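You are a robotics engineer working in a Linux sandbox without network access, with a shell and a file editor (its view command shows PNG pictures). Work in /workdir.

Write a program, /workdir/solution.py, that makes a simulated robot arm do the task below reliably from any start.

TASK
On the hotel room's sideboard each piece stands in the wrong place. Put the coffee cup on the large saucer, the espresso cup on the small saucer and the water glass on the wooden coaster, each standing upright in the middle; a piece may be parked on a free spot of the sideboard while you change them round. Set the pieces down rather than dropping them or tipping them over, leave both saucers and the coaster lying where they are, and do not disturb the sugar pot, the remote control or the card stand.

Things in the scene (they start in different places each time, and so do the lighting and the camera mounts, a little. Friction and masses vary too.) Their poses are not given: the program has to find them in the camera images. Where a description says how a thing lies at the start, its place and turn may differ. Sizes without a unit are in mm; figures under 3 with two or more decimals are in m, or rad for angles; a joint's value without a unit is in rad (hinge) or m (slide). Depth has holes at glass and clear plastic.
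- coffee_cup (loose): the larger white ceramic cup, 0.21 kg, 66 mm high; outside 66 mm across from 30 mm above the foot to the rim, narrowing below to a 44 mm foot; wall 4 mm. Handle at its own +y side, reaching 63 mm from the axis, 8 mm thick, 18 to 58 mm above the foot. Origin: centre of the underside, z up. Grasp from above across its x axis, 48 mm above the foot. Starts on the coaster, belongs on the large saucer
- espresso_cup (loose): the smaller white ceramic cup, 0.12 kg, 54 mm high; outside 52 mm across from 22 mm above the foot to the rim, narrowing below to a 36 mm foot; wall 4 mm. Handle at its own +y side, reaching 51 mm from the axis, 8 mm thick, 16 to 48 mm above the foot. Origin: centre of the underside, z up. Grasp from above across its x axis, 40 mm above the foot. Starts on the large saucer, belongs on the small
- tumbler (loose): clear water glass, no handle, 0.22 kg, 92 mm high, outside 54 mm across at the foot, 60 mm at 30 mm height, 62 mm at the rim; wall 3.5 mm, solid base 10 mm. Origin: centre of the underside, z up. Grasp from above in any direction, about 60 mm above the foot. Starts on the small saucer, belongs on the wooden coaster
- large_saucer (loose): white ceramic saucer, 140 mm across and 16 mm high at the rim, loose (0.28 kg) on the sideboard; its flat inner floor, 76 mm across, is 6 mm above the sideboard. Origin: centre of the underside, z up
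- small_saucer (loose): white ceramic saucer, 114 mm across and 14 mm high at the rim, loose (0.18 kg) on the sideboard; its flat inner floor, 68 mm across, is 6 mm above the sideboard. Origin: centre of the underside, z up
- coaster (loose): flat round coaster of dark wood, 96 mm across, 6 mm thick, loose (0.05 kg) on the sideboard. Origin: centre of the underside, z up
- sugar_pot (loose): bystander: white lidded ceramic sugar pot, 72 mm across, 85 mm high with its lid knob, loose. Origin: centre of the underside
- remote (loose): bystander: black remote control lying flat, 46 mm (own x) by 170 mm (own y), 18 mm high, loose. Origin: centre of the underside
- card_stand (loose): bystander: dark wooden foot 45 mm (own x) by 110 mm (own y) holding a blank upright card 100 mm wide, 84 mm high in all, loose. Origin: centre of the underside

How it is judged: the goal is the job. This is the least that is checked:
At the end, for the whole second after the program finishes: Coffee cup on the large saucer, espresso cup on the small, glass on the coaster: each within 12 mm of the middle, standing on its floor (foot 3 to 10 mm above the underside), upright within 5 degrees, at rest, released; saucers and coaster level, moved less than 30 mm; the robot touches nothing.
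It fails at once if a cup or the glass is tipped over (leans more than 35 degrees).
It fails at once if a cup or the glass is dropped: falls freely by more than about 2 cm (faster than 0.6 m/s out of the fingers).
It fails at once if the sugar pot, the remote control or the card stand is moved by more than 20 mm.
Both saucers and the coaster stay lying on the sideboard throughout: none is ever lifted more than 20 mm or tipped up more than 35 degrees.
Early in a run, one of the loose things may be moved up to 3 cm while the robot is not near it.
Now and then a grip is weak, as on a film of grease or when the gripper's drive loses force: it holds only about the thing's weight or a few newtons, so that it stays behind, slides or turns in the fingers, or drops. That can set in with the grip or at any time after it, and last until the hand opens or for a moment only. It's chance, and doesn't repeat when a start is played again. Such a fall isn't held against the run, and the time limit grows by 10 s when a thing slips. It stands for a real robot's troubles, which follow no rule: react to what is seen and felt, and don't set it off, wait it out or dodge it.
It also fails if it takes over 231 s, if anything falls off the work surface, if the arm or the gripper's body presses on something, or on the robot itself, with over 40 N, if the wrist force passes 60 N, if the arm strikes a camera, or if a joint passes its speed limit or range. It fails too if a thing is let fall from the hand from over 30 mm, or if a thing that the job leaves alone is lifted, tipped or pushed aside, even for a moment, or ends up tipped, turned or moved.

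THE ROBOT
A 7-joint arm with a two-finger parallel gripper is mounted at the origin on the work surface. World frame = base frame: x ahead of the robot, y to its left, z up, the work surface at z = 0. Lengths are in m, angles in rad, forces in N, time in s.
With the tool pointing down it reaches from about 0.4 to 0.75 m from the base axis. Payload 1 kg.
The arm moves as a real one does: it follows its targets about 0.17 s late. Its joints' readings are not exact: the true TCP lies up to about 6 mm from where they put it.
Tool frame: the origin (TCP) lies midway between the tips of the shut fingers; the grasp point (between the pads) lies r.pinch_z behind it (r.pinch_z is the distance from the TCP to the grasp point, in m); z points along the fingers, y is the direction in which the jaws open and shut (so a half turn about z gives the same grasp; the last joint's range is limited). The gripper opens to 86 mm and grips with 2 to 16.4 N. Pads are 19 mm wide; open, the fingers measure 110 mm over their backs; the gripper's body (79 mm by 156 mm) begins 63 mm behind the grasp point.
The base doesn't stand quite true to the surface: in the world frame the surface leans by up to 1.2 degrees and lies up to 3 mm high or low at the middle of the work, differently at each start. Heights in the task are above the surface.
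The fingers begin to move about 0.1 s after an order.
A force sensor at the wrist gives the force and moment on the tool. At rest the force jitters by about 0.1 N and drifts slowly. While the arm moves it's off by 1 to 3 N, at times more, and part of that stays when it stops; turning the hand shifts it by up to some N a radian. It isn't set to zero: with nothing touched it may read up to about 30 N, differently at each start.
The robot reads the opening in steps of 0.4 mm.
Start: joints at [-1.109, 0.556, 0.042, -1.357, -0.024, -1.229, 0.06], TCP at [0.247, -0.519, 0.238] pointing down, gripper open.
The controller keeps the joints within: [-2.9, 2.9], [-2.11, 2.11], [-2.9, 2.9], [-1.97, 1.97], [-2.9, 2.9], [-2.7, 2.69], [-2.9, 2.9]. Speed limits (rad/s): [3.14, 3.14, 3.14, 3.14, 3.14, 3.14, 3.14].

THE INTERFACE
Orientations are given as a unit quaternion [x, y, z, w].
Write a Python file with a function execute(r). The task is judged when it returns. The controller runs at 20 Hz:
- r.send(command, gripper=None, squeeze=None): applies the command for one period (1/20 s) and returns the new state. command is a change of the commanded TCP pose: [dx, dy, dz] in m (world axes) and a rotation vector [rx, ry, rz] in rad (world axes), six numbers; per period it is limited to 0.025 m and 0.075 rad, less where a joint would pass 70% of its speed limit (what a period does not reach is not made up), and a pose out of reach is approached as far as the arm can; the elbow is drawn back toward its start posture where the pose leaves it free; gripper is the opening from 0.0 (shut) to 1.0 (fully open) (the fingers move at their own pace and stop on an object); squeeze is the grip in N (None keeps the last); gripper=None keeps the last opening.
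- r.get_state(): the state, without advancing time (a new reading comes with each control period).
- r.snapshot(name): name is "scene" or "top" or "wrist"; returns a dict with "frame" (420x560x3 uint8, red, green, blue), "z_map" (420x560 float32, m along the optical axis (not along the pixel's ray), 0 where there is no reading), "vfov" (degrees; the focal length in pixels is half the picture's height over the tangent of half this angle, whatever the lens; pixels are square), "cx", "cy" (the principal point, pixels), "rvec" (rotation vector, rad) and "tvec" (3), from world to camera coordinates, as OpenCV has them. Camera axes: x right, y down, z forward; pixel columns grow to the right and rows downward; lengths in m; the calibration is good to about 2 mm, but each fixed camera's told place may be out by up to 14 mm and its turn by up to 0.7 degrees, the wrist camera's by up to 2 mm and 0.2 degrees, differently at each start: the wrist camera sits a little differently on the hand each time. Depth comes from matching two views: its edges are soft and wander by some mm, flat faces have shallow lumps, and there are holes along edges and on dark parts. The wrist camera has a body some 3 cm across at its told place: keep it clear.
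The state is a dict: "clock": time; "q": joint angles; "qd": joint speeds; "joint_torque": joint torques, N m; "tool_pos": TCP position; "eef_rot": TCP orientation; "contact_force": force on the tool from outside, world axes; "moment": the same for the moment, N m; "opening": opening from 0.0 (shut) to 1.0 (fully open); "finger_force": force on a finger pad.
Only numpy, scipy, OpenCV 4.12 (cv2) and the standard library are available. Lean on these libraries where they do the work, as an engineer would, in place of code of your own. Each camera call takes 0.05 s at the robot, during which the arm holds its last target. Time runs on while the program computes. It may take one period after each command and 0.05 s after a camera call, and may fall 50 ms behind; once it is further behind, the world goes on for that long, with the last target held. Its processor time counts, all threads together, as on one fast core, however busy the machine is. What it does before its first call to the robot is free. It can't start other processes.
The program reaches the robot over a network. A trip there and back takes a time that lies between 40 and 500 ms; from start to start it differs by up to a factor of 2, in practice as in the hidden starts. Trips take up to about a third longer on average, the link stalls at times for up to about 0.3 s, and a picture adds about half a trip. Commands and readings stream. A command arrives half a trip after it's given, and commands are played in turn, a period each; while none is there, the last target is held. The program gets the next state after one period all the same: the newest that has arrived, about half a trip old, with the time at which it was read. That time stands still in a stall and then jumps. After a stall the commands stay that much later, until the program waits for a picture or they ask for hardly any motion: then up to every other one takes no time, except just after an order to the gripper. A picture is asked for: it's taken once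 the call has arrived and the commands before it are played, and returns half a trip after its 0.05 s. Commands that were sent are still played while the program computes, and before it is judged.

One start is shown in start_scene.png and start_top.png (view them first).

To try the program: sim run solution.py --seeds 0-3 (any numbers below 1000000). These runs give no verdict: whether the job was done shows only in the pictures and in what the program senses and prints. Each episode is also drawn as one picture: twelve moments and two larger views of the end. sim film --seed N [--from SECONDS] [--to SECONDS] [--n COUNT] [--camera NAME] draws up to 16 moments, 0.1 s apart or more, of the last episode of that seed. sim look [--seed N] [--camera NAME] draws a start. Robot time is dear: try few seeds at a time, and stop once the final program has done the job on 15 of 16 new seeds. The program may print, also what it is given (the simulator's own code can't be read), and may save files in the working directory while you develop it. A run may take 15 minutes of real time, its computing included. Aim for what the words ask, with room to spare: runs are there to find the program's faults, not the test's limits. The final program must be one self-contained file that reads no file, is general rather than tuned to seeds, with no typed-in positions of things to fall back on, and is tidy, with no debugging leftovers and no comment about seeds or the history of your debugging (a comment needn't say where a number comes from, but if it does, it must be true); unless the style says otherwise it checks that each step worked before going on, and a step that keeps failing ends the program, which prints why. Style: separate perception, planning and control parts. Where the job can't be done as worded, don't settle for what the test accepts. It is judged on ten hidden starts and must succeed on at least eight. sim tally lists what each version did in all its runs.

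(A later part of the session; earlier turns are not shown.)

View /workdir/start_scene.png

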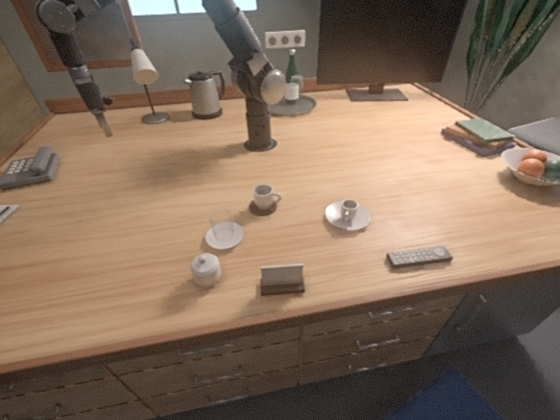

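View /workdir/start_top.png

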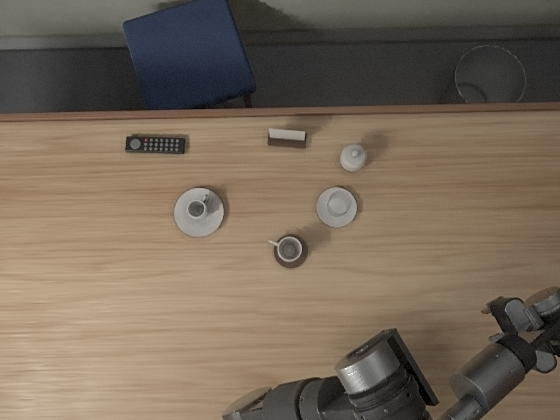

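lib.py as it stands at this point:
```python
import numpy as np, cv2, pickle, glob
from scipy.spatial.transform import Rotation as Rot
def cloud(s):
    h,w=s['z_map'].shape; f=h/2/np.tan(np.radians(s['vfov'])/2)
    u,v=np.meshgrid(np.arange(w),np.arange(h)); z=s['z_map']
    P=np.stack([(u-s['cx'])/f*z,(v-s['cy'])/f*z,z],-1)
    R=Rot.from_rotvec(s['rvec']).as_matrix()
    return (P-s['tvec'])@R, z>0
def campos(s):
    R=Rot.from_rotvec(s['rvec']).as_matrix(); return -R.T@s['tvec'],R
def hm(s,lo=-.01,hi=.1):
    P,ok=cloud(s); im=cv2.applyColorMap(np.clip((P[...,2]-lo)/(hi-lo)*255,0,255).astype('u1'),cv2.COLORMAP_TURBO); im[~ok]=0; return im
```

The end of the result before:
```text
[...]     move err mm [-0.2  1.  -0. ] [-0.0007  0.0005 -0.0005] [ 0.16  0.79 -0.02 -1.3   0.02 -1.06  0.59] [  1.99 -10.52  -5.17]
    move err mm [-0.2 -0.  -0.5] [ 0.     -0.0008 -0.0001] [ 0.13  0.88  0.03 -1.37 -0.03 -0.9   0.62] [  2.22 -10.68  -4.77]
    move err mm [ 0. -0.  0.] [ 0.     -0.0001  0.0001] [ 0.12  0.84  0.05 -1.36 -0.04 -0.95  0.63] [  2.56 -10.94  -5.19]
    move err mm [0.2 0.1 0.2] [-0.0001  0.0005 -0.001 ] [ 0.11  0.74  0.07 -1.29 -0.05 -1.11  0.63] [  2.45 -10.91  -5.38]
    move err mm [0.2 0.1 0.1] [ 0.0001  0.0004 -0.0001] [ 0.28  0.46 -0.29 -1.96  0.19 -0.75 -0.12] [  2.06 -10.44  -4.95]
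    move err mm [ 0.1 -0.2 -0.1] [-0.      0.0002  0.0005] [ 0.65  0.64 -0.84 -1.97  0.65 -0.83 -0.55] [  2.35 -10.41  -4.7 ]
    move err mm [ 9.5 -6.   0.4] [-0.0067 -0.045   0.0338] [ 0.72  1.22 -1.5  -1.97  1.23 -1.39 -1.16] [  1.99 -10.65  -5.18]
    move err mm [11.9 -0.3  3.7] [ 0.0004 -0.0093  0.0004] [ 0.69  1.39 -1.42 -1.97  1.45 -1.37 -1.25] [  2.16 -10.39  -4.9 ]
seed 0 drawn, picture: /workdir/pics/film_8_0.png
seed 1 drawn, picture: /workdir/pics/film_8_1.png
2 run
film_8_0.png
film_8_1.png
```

```bash
cd /workdir; python3 - <<'E'
from lib import *
fs=sorted(glob.glob('data/p1_*')); print(fs)
for k,f in enumerate(fs):
    log,shots=pickle.load(open(f,'rb'))
    ims=[]
    for tag,s,st,i in shots[1:]:
        if s['vfov']<60 and tag!='hi': ims.append(np.hstack([s['frame'][...,::-1],hm(s)]))
    ims=ims[:8]
    while len(ims)%2: ims.append(ims[0]*0)
    cv2.imwrite(f'w{k}.png',np.vstack([np.hstack(ims[i:i+2]) for i in range(0,len(ims),2)]))
E
```

View /workdir/pics/film_8_0.png

View /workdir/w0.png

View /workdir/w1.png

```text
['data/p1_1799219690.543.pk', 'data/p1_1799219693.850.pk']
```

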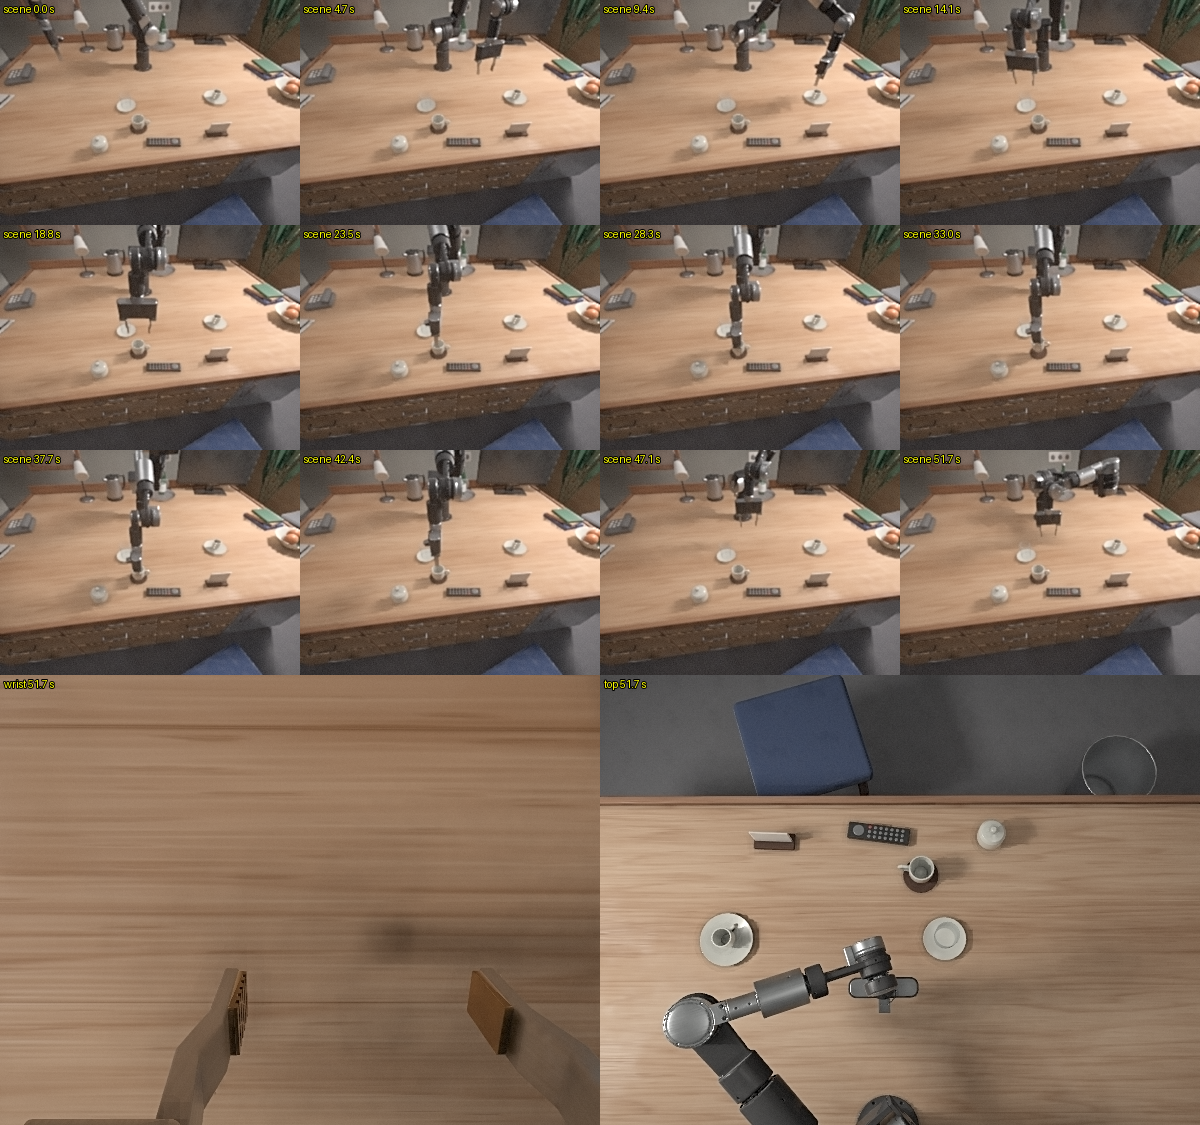

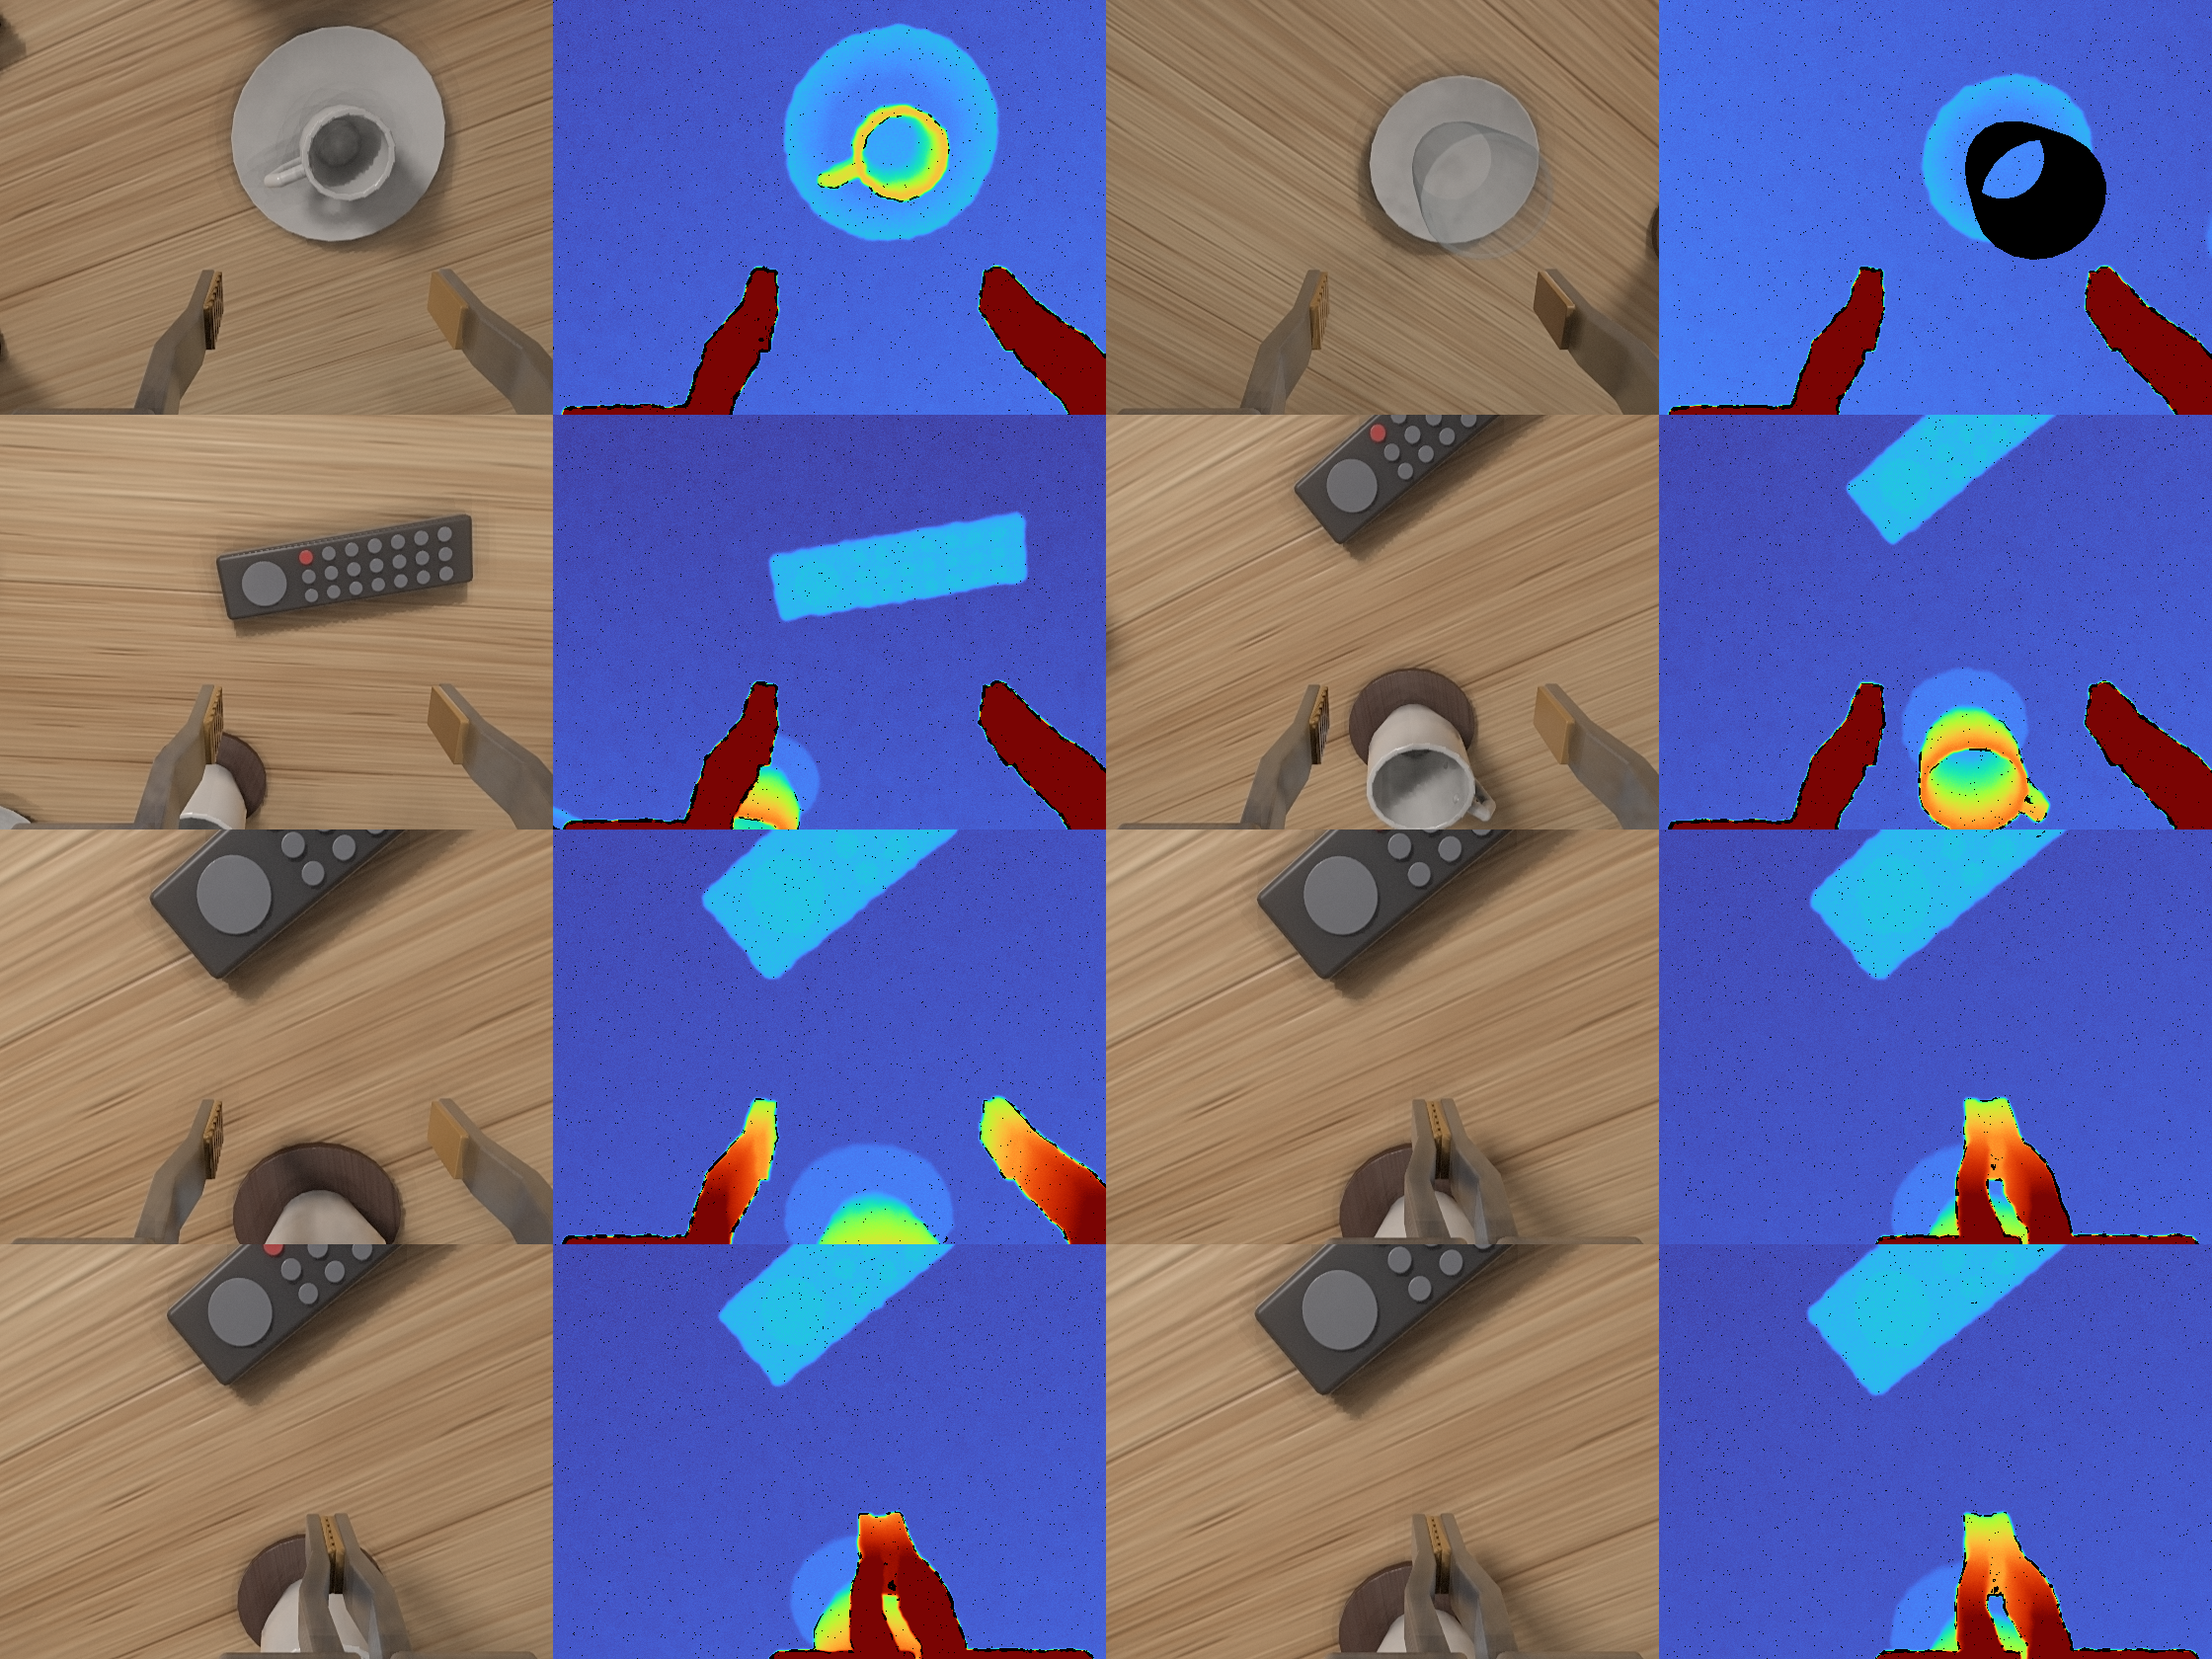

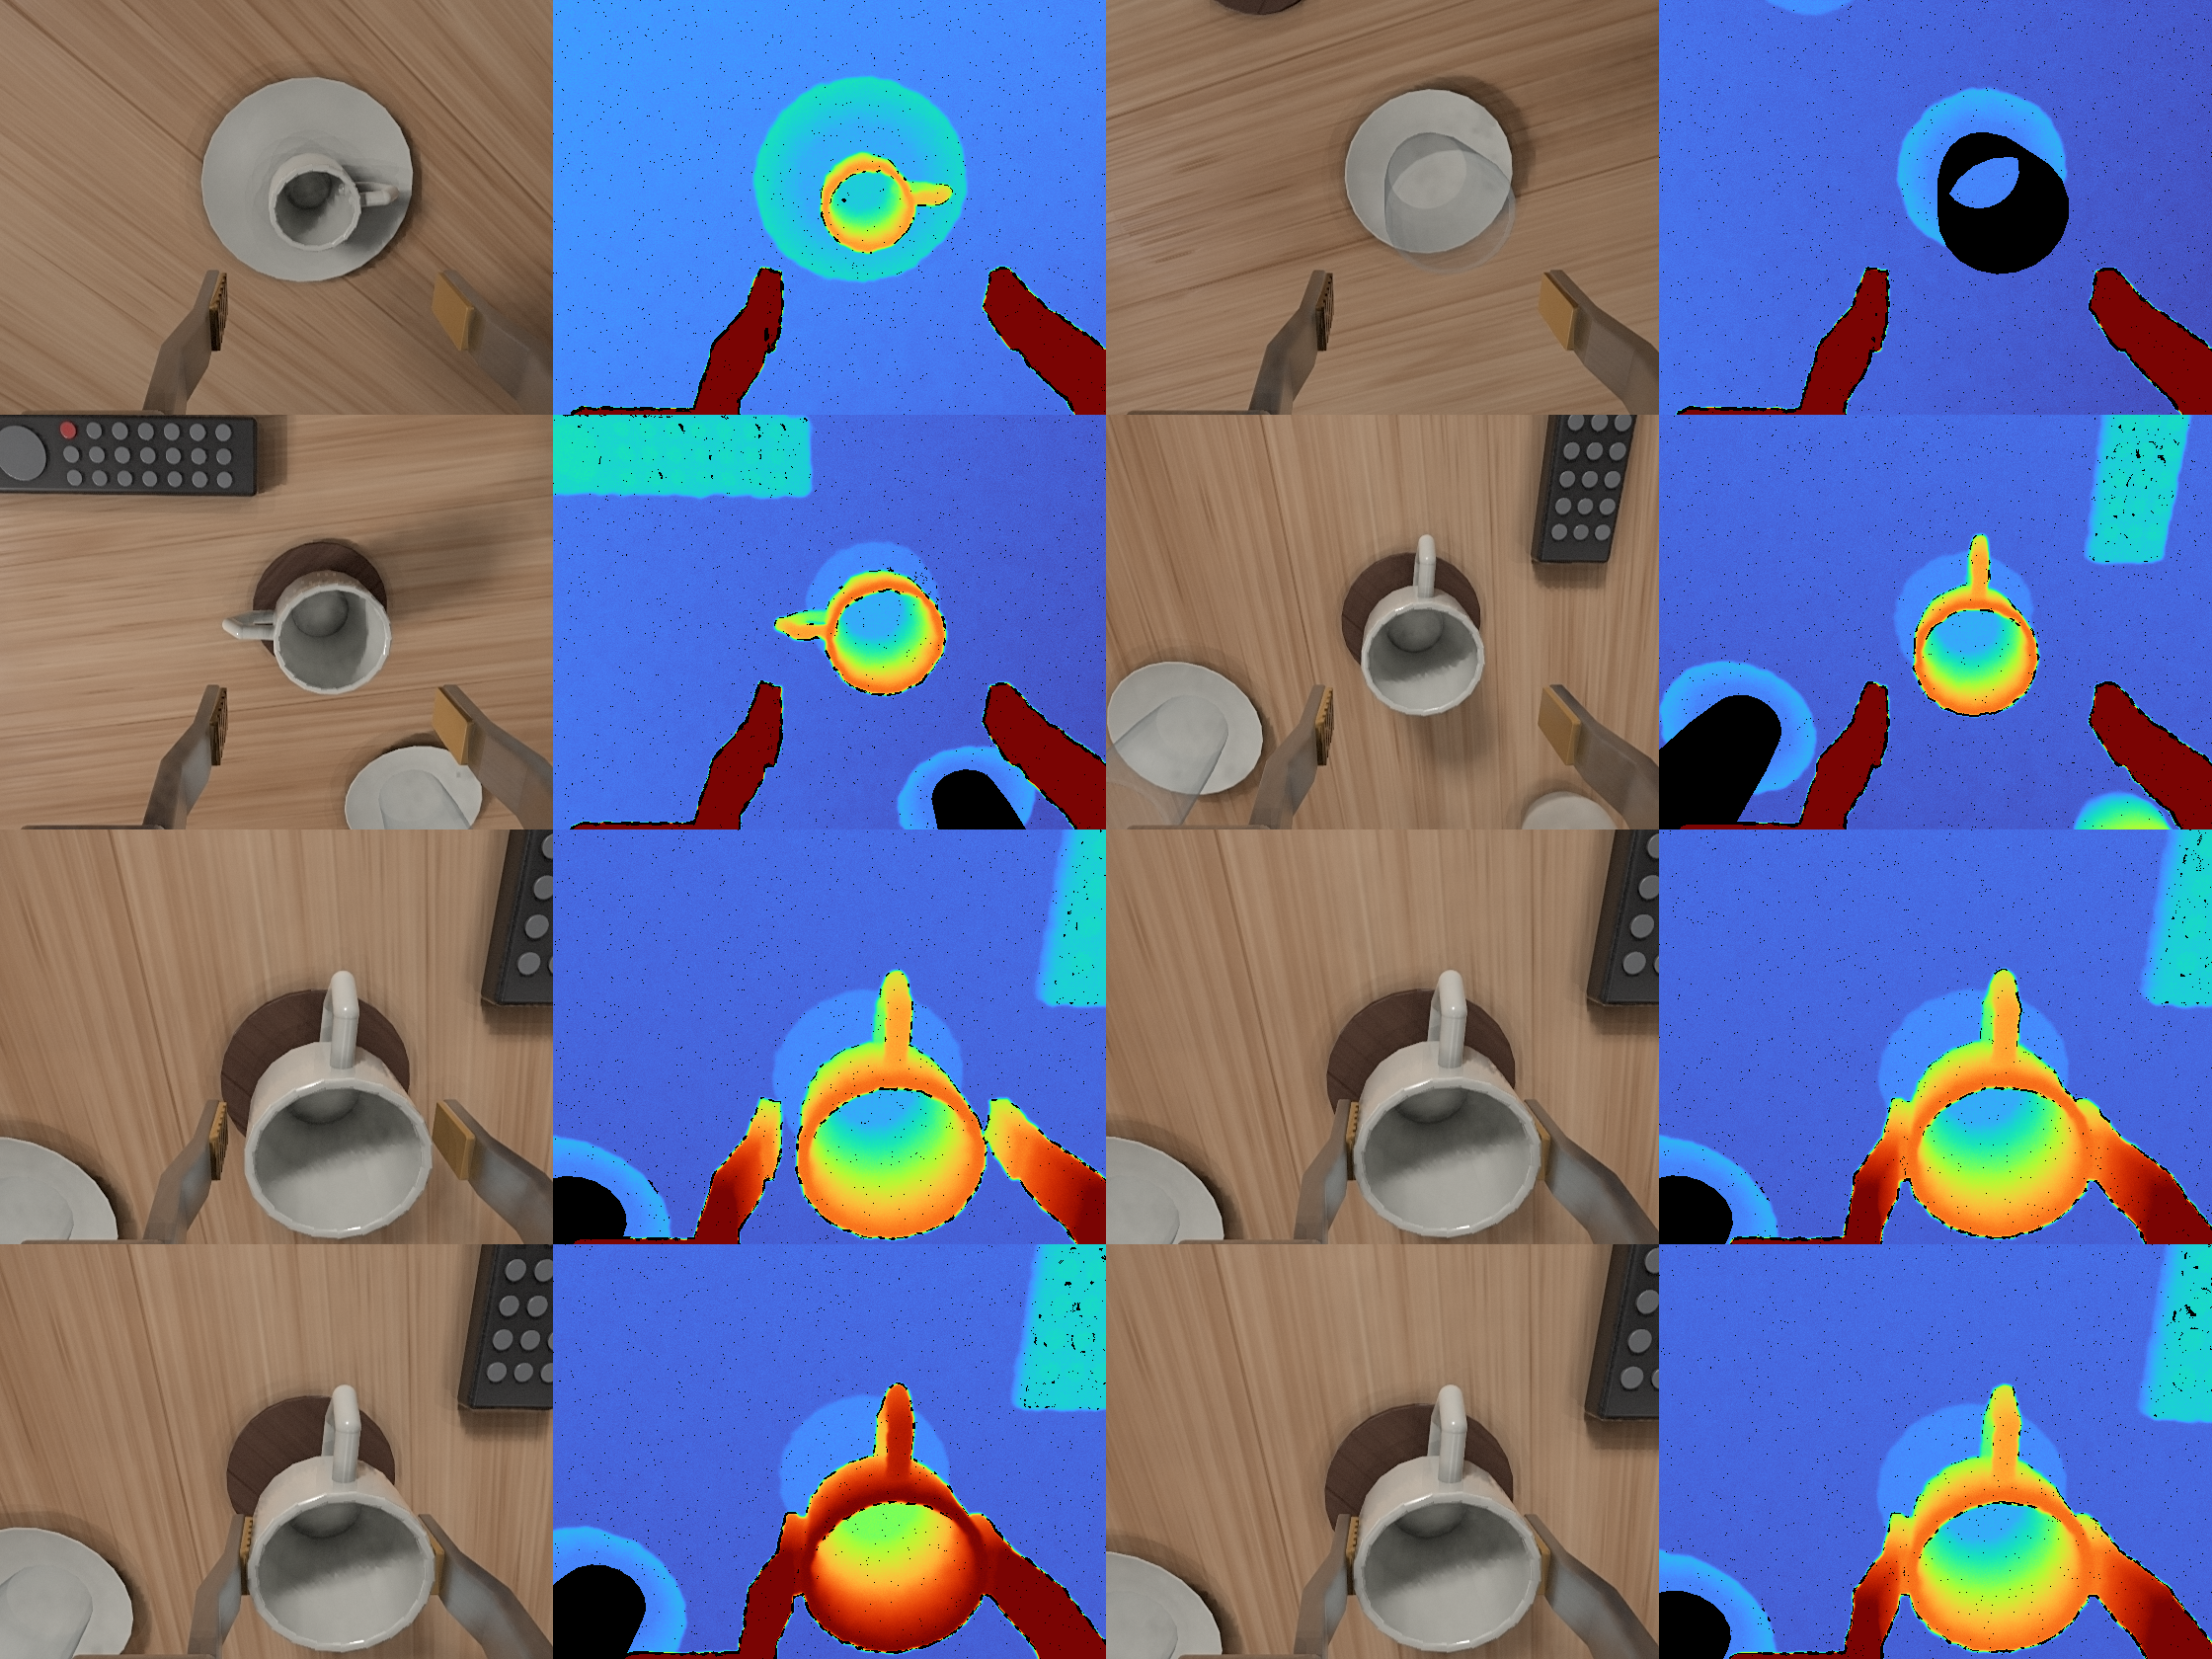

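```bash
cd /workdir; python3 - <<'E'
from lib import *
np.set_printoptions(suppress=True,linewidth=160)
log,shots=pickle.load(open(sorted(glob.glob('data/p1_*'))[1],'rb'))
print([(t,i) for t,s,st,i in shots])
i0=[i for t,s,st,i in shots if t=='open'][0]
for i in list(range(i0-6,i0+190,2)):
    c,k,s=log[i]; print(i,round(s['clock'],2),round(c[2]*1e3,2),k,(s['tool_pos']*1e3).round(1),s['contact_force'].round(2),s['moment'].round(3),round(s['opening']*86,1),round(s['finger_force'],1))
F=np.array([s['contact_force'] for c,k,s in log[:i0]]); print(F[::8,2].round(1))
E
```

```text
[('top', 0), ('hi', 136), ('lo', 165), ('hi', 251), ('lo', 280), ('hi', 326), ('lo', 355), ('above', 427), ('open', 484), ('open', 484), ('shut', 514), ('shut', 514), ('lifted', 552), ('down', 628), ('after', 713)]
478 27.33 0.0 {} [650.3 -94.   44.8] [  5.35  10.39 -20.37] [ 0.299 -0.371 -0.111] 85.9 0.0
480 27.43 0.0 {} [650.1 -94.   44.7] [  5.45  10.24 -20.09] [ 0.299 -0.368 -0.115] 85.9 0.0
482 27.52 0.0 {} [649.8 -94.   44.5] [  5.45  10.39 -20.12] [ 0.304 -0.366 -0.111] 85.9 0.0
484 28.68 0.0 {'gripper': 0, 'squeeze': 16.4} [651.6 -94.2  45.5] [  4.96  10.26 -20.31] [ 0.307 -0.351 -0.116] 85.9 0.0
486 28.78 0.0 {'gripper': 0, 'squeeze': 16.4} [651.6 -94.2  45.5] [  5.02  10.27 -20.23] [ 0.299 -0.355 -0.112] 85.9 0.0
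488 28.88 0.0 {'gripper': 0, 'squeeze': 16.4} [651.6 -94.2  45.5] [  5.11  10.16 -20.2 ] [ 0.302 -0.349 -0.105] 85.9 0.0
490 28.98 0.0 {'gripper': 0, 'squeeze': 16.4} [651.6 -94.2  45.5] [  5.1   10.29 -20.27] [ 0.303 -0.356 -0.1  ] 85.9 0.0
492 29.08 0.0 {'gripper': 0, 'squeeze': 16.4} [651.7 -94.1  45.6] [  4.96  10.27 -20.2 ] [ 0.299 -0.345 -0.105] 76.2 0.0
494 29.18 0.0 {'gripper': 0, 'squeeze': 16.4} [651.4 -94.3  45.7] [  5.32   9.85 -21.17] [ 0.275 -0.337 -0.107] 65.0 16.3
496 29.28 0.0 {'gripper': 0, 'squeeze': 16.4} [651.5 -94.3  45.7] [  4.56  10.07 -19.02] [ 0.296 -0.214 -0.121] 65.0 16.3
498 29.38 0.0 {'gripper': 0, 'squeeze': 16.4} [651.5 -94.3  45.7] [  4.56  10.17 -18.89] [ 0.313 -0.202 -0.116] 65.0 16.3
500 29.48 0.0 {'gripper': 0, 'squeeze': 16.4} [651.5 -94.3  45.7] [  4.53  10.29 -18.57] [ 0.311 -0.191 -0.117] 65.0 16.3
502 29.58 0.0 {'gripper': 0, 'squeeze': 16.4} [651.5 -94.3  45.7] [  4.38  10.32 -18.3 ] [ 0.314 -0.178 -0.121] 65.0 16.3
504 29.68 0.0 {'gripper': 0, 'squeeze': 16.4} [651.5 -94.3  45.7] [  4.39  10.29 -18.13] [ 0.314 -0.172 -0.128] 65.0 16.3
506 29.78 0.0 {'gripper': 0, 'squeeze': 16.4} [651.5 -94.3  45.7] [  4.29  10.3  -17.86] [ 0.311 -0.169 -0.127] 65.0 16.3
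508 29.88 0.0 {'gripper': 0, 'squeeze': 16.4} [651.5 -94.3  45.7] [  4.3   10.45 -17.64] [ 0.313 -0.154 -0.122] 65.0 16.3
510 29.98 0.0 {'gripper': 0, 'squeeze': 16.4} [651.5 -94.3  45.7] [  4.47  10.37 -17.32] [ 0.313 -0.142 -0.12 ] 65.0 16.3
512 30.08 0.0 {'gripper': 0, 'squeeze': 16.4} [651.5 -94.3  45.7] [  4.28  10.25 -17.25] [ 0.32  -0.135 -0.121] 65.0 16.3
514 31.23 0.22 {} [651.5 -94.3  45.7] [  4.17  10.44 -15.15] [ 0.31  -0.095 -0.121] 65.0 16.3
516 31.33 0.98 {} [651.5 -94.3  45.7] [  4.06  10.35 -15.08] [ 0.314 -0.093 -0.126] 65.0 16.3
518 31.43 1.54 {} [651.5 -94.3  45.7] [  4.03  10.2  -15.24] [ 0.3   -0.096 -0.126] 65.0 16.3
520 31.53 1.9 {} [651.5 -94.3  45.7] [  4.1   10.23 -15.16] [ 0.304 -0.097 -0.132] 65.0 16.3
522 31.63 2.05 {} [651.5 -94.3  45.7] [  4.13  10.06 -15.17] [ 0.26  -0.096 -0.133] 65.0 16.3
524 31.73 2.0 {} [651.5 -94.3  45.7] [  4.84  10.   -17.08] [ 0.226 -0.28  -0.119] 65.0 16.3
526 31.82 1.75 {} [651.3 -94.1  45.8] [  6.36  10.09 -19.84] [ 0.214 -0.567 -0.117] 65.0 16.3
528 31.93 1.29 {} [647.9 -92.5  46.4] [  4.36  10.22 -23.3 ] [ 0.328 -0.308 -0.122] 65.0 16.3
530 32.03 0.63 {} [649.1 -92.4  52.1] [  5.07  10.73 -22.04] [ 0.3   -0.383 -0.119] 65.0 16.3
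532 32.13 0.0 {} [651.1 -93.7  59.3] [  5.06  10.38 -21.69] [ 0.291 -0.385 -0.109] 65.0 16.3
534 32.23 0.0 {} [651.1 -94.1  63.9] [  4.98  10.25 -22.48] [ 0.293 -0.355 -0.105] 65.0 16.3
536 32.33 0.0 {} [651.3 -93.8  67.1] [  5.05  10.22 -22.58] [ 0.313 -0.365 -0.111] 65.0 16.3
538 32.43 0.0 {} [651.5 -94.   69.1] [  5.12  10.1  -22.22] [ 0.293 -0.362 -0.113] 65.0 16.3
540 32.53 0.0 {} [651.4 -93.9  69.7] [  5.19  10.29 -22.56] [ 0.294 -0.36  -0.108] 65.0 16.3
542 32.63 0.0 {} [651.3 -93.8  69.8] [  5.27  10.03 -22.5 ] [ 0.288 -0.361 -0.116] 65.0 16.3
544 32.73 0.0 {} [651.4 -93.9  70. ] [  5.14  10.14 -22.4 ] [ 0.292 -0.368 -0.114] 65.0 16.3
546 32.83 0.0 {} [651.4 -93.9  70.1] [  5.04  10.16 -22.34] [ 0.294 -0.353 -0.11 ] 65.0 16.3
548 32.92 0.0 {} [651.5 -93.9  70.2] [  4.94  10.13 -22.26] [ 0.297 -0.363 -0.114] 65.0 16.3
550 33.03 0.0 {} [651.5 -93.9  70.3] [  4.96  10.13 -22.21] [ 0.297 -0.348 -0.112] 65.0 16.3
552 33.58 -0.5 {} [651.6 -94.   70.6] [  5.23  10.38 -22.3 ] [ 0.296 -0.349 -0.109] 65.0 16.3
554 33.67 -0.5 {} [651.6 -94.   70.6] [  5.19  10.26 -22.19] [ 0.294 -0.356 -0.111] 65.0 16.3
556 33.77 -0.5 {} [651.6 -94.   70.6] [  5.19  10.28 -22.22] [ 0.292 -0.362 -0.109] 65.0 16.3
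558 33.87 -0.5 {} [651.6 -93.9  70.6] [  5.    10.29 -22.25] [ 0.296 -0.354 -0.109] 65.0 16.3
560 33.97 -0.5 {} [651.6 -94.   70.6] [  4.87  10.16 -22.29] [ 0.295 -0.352 -0.115] 65.0 16.3
562 34.07 -0.5 {} [651.6 -94.   70.6] [  4.97  10.2  -22.42] [ 0.297 -0.356 -0.116] 65.0 16.3
564 34.17 -0.5 {} [652.4 -94.2  70.7] [  5.1   10.03 -22.19] [ 0.289 -0.37  -0.112] 65.0 16.3
566 34.27 -0.5 {} [653.  -94.2  70.6] [  5.12  10.12 -21.9 ] [ 0.303 -0.34  -0.113] 65.0 16.3
568 34.38 -0.5 {} [652.9 -94.2  68.6] [  5.21  10.09 -21.94] [ 0.302 -0.353 -0.117] 65.0 16.3
570 34.48 -0.5 {} [653.  -94.1  66.6] [  5.33  10.25 -22.08] [ 0.296 -0.367 -0.115] 65.0 16.3
572 34.58 -0.5 {} [653.  -94.2  65.3] [  4.98   9.94 -21.93] [ 0.295 -0.347 -0.117] 65.0 16.3
574 34.67 -0.5 {} [653.2 -94.2  64.1] [  5.17  10.48 -21.76] [ 0.304 -0.346 -0.113] 65.0 16.3
576 34.77 -0.5 {} [652.7 -94.1  62.8] [  5.49  10.54 -21.66] [ 0.293 -0.352 -0.107] 65.0 16.3
578 34.88 -0.5 {} [652.1 -94.   61.2] [  5.08  10.76 -21.85] [ 0.296 -0.355 -0.114] 65.0 16.3
580 34.98 -0.5 {} [651.9 -94.   60.1] [  5.23  10.02 -22.25] [ 0.296 -0.364 -0.114] 65.0 16.3
582 35.07 -0.5 {} [651.8 -94.   59.1] [  5.32  10.2  -22.4 ] [ 0.294 -0.359 -0.115] 65.0 16.3
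584 35.17 -0.5 {} [651.6 -94.   58. ] [  5.32  10.03 -22.25] [ 0.304 -0.363 -0.116] 65.0 16.3
586 35.27 -0.5 {} [651.6 -93.9  57. ] [  5.13   9.97 -22.06] [ 0.299 -0.357 -0.11 ] 65.0 16.3
588 35.38 -0.5 {} [651.6 -94.   55.9] [  5.37  10.24 -22.24] [ 0.296 -0.364 -0.116] 65.0 16.3
590 35.48 -0.5 {} [651.5 -93.9  54.9] [  4.75  10.08 -22.2 ] [ 0.293 -0.354 -0.112] 65.0 16.3
592 35.58 -0.5 {} [651.5 -93.9  53.9] [  5.31   9.84 -22.11] [ 0.287 -0.359 -0.109] 65.0 16.3
594 35.67 -0.5 {} [651.5 -94.   52.9] [  5.38  10.01 -22.16] [ 0.29  -0.36  -0.107] 65.0 16.3
596 35.77 -0.5 {} [651.5 -93.9  51.9] [  5.37  10.23 -22.27] [ 0.292 -0.358 -0.119] 65.0 16.3
598 35.87 -0.5 {} [651.5 -94.   50.9] [  4.94  10.31 -22.03] [ 0.299 -0.348 -0.108] 65.0 16.3
600 35.98 -0.5 {} [651.5 -93.9  49.9] [  5.14   9.92 -21.88] [ 0.298 -0.36  -0.111] 65.0 16.3
602 36.08 -0.5 {} [651.5 -93.9  48.8] [  5.22  10.25 -21.76] [ 0.295 -0.361 -0.108] 65.0 16.3
604 36.17 -0.5 {} [651.5 -93.9  47.9] [  5.14  10.16 -21.9 ] [ 0.291 -0.366 -0.111] 65.0 16.3
606 36.27 -0.5 {} [651.5 -93.9  46.8] [  5.28  10.31 -21.91] [ 0.307 -0.364 -0.11 ] 65.0 16.3
608 36.38 0.0 {} [651.5 -93.9  45.9] [  5.09  10.15 -22.01] [ 0.296 -0.359 -0.111] 65.0 16.3
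610 36.48 0.0 {} [651.7 -94.   45.8] [  4.63  10.76 -18.72] [ 0.379 -0.16  -0.12 ] 65.0 16.3
612 36.58 0.0 {} [652.  -94.2  45.7] [  3.72  11.06 -15.52] [ 0.428  0.055 -0.12 ] 65.0 16.3
614 36.67 0.0 {} [652.3 -94.4  45.7] [  3.18  11.31 -11.98] [ 0.497  0.252 -0.119] 65.0 16.3
616 36.77 0.0 {} [652.4 -94.4  45.7] [  2.69  11.54 -10.99] [ 0.51   0.324 -0.13 ] 65.0 16.3
618 36.87 0.0 {} [652.4 -94.4  45.7] [  2.49  11.44 -10.74] [ 0.532  0.352 -0.14 ] 65.0 16.3
620 36.98 0.0 {} [652.4 -94.4  45.7] [  2.6   11.61 -10.48] [ 0.526  0.357 -0.137] 65.0 16.3
622 37.08 0.0 {} [652.4 -94.4  45.7] [  2.66  11.45 -10.53] [ 0.517  0.355 -0.129] 65.0 16.3
624 37.17 0.0 {} [652.4 -94.4  45.7] [  2.68  11.43 -10.55] [ 0.516  0.349 -0.131] 65.0 16.3
626 37.27 0.0 {} [652.3 -94.4  45.7] [  2.65  11.45 -10.48] [ 0.52   0.35  -0.133] 65.0 16.3
628 37.81 0.0 {'gripper': 1} [652.4 -94.4  45.7] [  2.69  11.4  -10.38] [ 0.515  0.333 -0.138] 65.0 16.3
630 37.92 0.0 {'gripper': 1} [652.4 -94.4  45.7] [  2.68  11.47 -10.38] [ 0.516  0.328 -0.135] 65.0 16.3
632 38.02 0.0 {'gripper': 1} [652.3 -94.4  45.7] [  2.77  11.39 -10.46] [ 0.513  0.327 -0.135] 65.0 16.3
634 38.12 0.0 {'gripper': 1} [652.4 -94.4  45.7] [  2.69  11.39 -10.48] [ 0.516  0.331 -0.131] 65.0 16.3
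636 38.22 0.0 {'gripper': 1} [652.3 -94.2  42.3] [  5.44   9.85 -20.22] [ 0.307 -0.38  -0.109] 74.7 0.0
638 38.32 0.0 {'gripper': 1} [651.9 -94.2  41.7] [  5.96  10.3  -19.92] [ 0.29  -0.398 -0.107] 84.5 0.0
640 38.42 0.0 {'gripper': 1} [651.7 -93.9  41.5] [  5.57  10.14 -20.  ] [ 0.312 -0.38  -0.11 ] 85.9 0.0
642 38.52 0.0 {'gripper': 1} [651.6 -94.1  41.7] [  5.29  10.04 -19.95] [ 0.294 -0.36  -0.114] 85.9 0.0
644 38.62 0.0 {'gripper': 1} [651.4 -93.8  41.5] [  4.96  10.28 -20.28] [ 0.31  -0.349 -0.112] 85.9 0.0
646 38.71 0.0 {'gripper': 1} [651.2 -94.   41.6] [  5.31  10.38 -20.27] [ 0.296 -0.352 -0.117] 85.9 0.0
648 38.82 0.0 {'gripper': 1} [651.1 -93.9  41.5] [  5.22  10.55 -20.39] [ 0.3   -0.353 -0.113] 85.9 0.0
650 38.92 0.0 {'gripper': 1} [651.2 -93.9  41.7] [  5.4   10.32 -20.13] [ 0.303 -0.371 -0.117] 85.9 0.0
652 39.02 0.0 {'gripper': 1} [650.9 -93.8  41.5] [  5.25  10.3  -20.25] [ 0.293 -0.365 -0.114] 85.9 0.0
654 39.12 0.59 {} [651.1 -93.7  41.6] [  5.19  10.56 -20.26] [ 0.308 -0.363 -0.115] 85.9 0.0
656 39.22 1.3 {} [650.9 -93.9  41.5] [  4.85  10.72 -20.31] [ 0.306 -0.359 -0.118] 85.9 0.0
658 39.31 1.93 {} [651.  -94.   41.7] [  5.19  10.37 -20.23] [ 0.305 -0.368 -0.105] 85.9 0.0
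660 39.42 2.48 {} [650.7 -93.8  41.6] [  5.11  10.32 -20.19] [ 0.31  -0.365 -0.119] 85.9 0.0
662 39.52 2.95 {} [650.3 -93.9  41.7] [  5.01  10.43 -20.21] [ 0.308 -0.371 -0.126] 85.9 0.0
664 39.62 3.33 {} [649.  -93.6  41.6] [  5.82  10.67 -19.77] [ 0.309 -0.368 -0.119] 85.9 0.0
666 39.72 3.64 {} [648.2 -93.5  43.9] [  5.6   10.02 -20.81] [ 0.304 -0.359 -0.116] 85.9 0.0
668 39.82 3.86 {} [650.3 -94.1  50.9] [  4.37   9.69 -20.29] [ 0.304 -0.385 -0.119] 85.9 0.0
670 39.92 4.0 {} [650.8 -94.4  57.7] [  5.68  10.18 -20.23] [ 0.301 -0.366 -0.12 ] 85.9 0.0
672 40.02 4.06 {} [651.  -94.5  64.6] [  5.17  10.46 -20.59] [ 0.304 -0.364 -0.114] 85.9 0.0
[-20.2 -20.4 -20.4 -20.2 -20.5 -20.7 -21.5 -20.7 -20.9 -20.7 -21.3 -20.1 -21.9 -19.4 -20.  -20.3 -20.2 -20.3 -19.5 -20.3 -20.2 -20.2 -20.8 -20.1 -20.9 -20.
 -18.7 -21.2 -19.9 -19.8 -20.4 -20.3 -20.2 -21.2 -20.1 -20.2 -20.3 -21.1 -20.3 -20.4 -20.2 -20.5 -21.2 -20.1 -20.  -20.  -20.2 -19.9 -20.8 -19.6 -20.3 -20.2
 -19.9 -20.4 -20.3 -20.1 -19.8 -20.3 -20.2 -20.4 -20.1]
```

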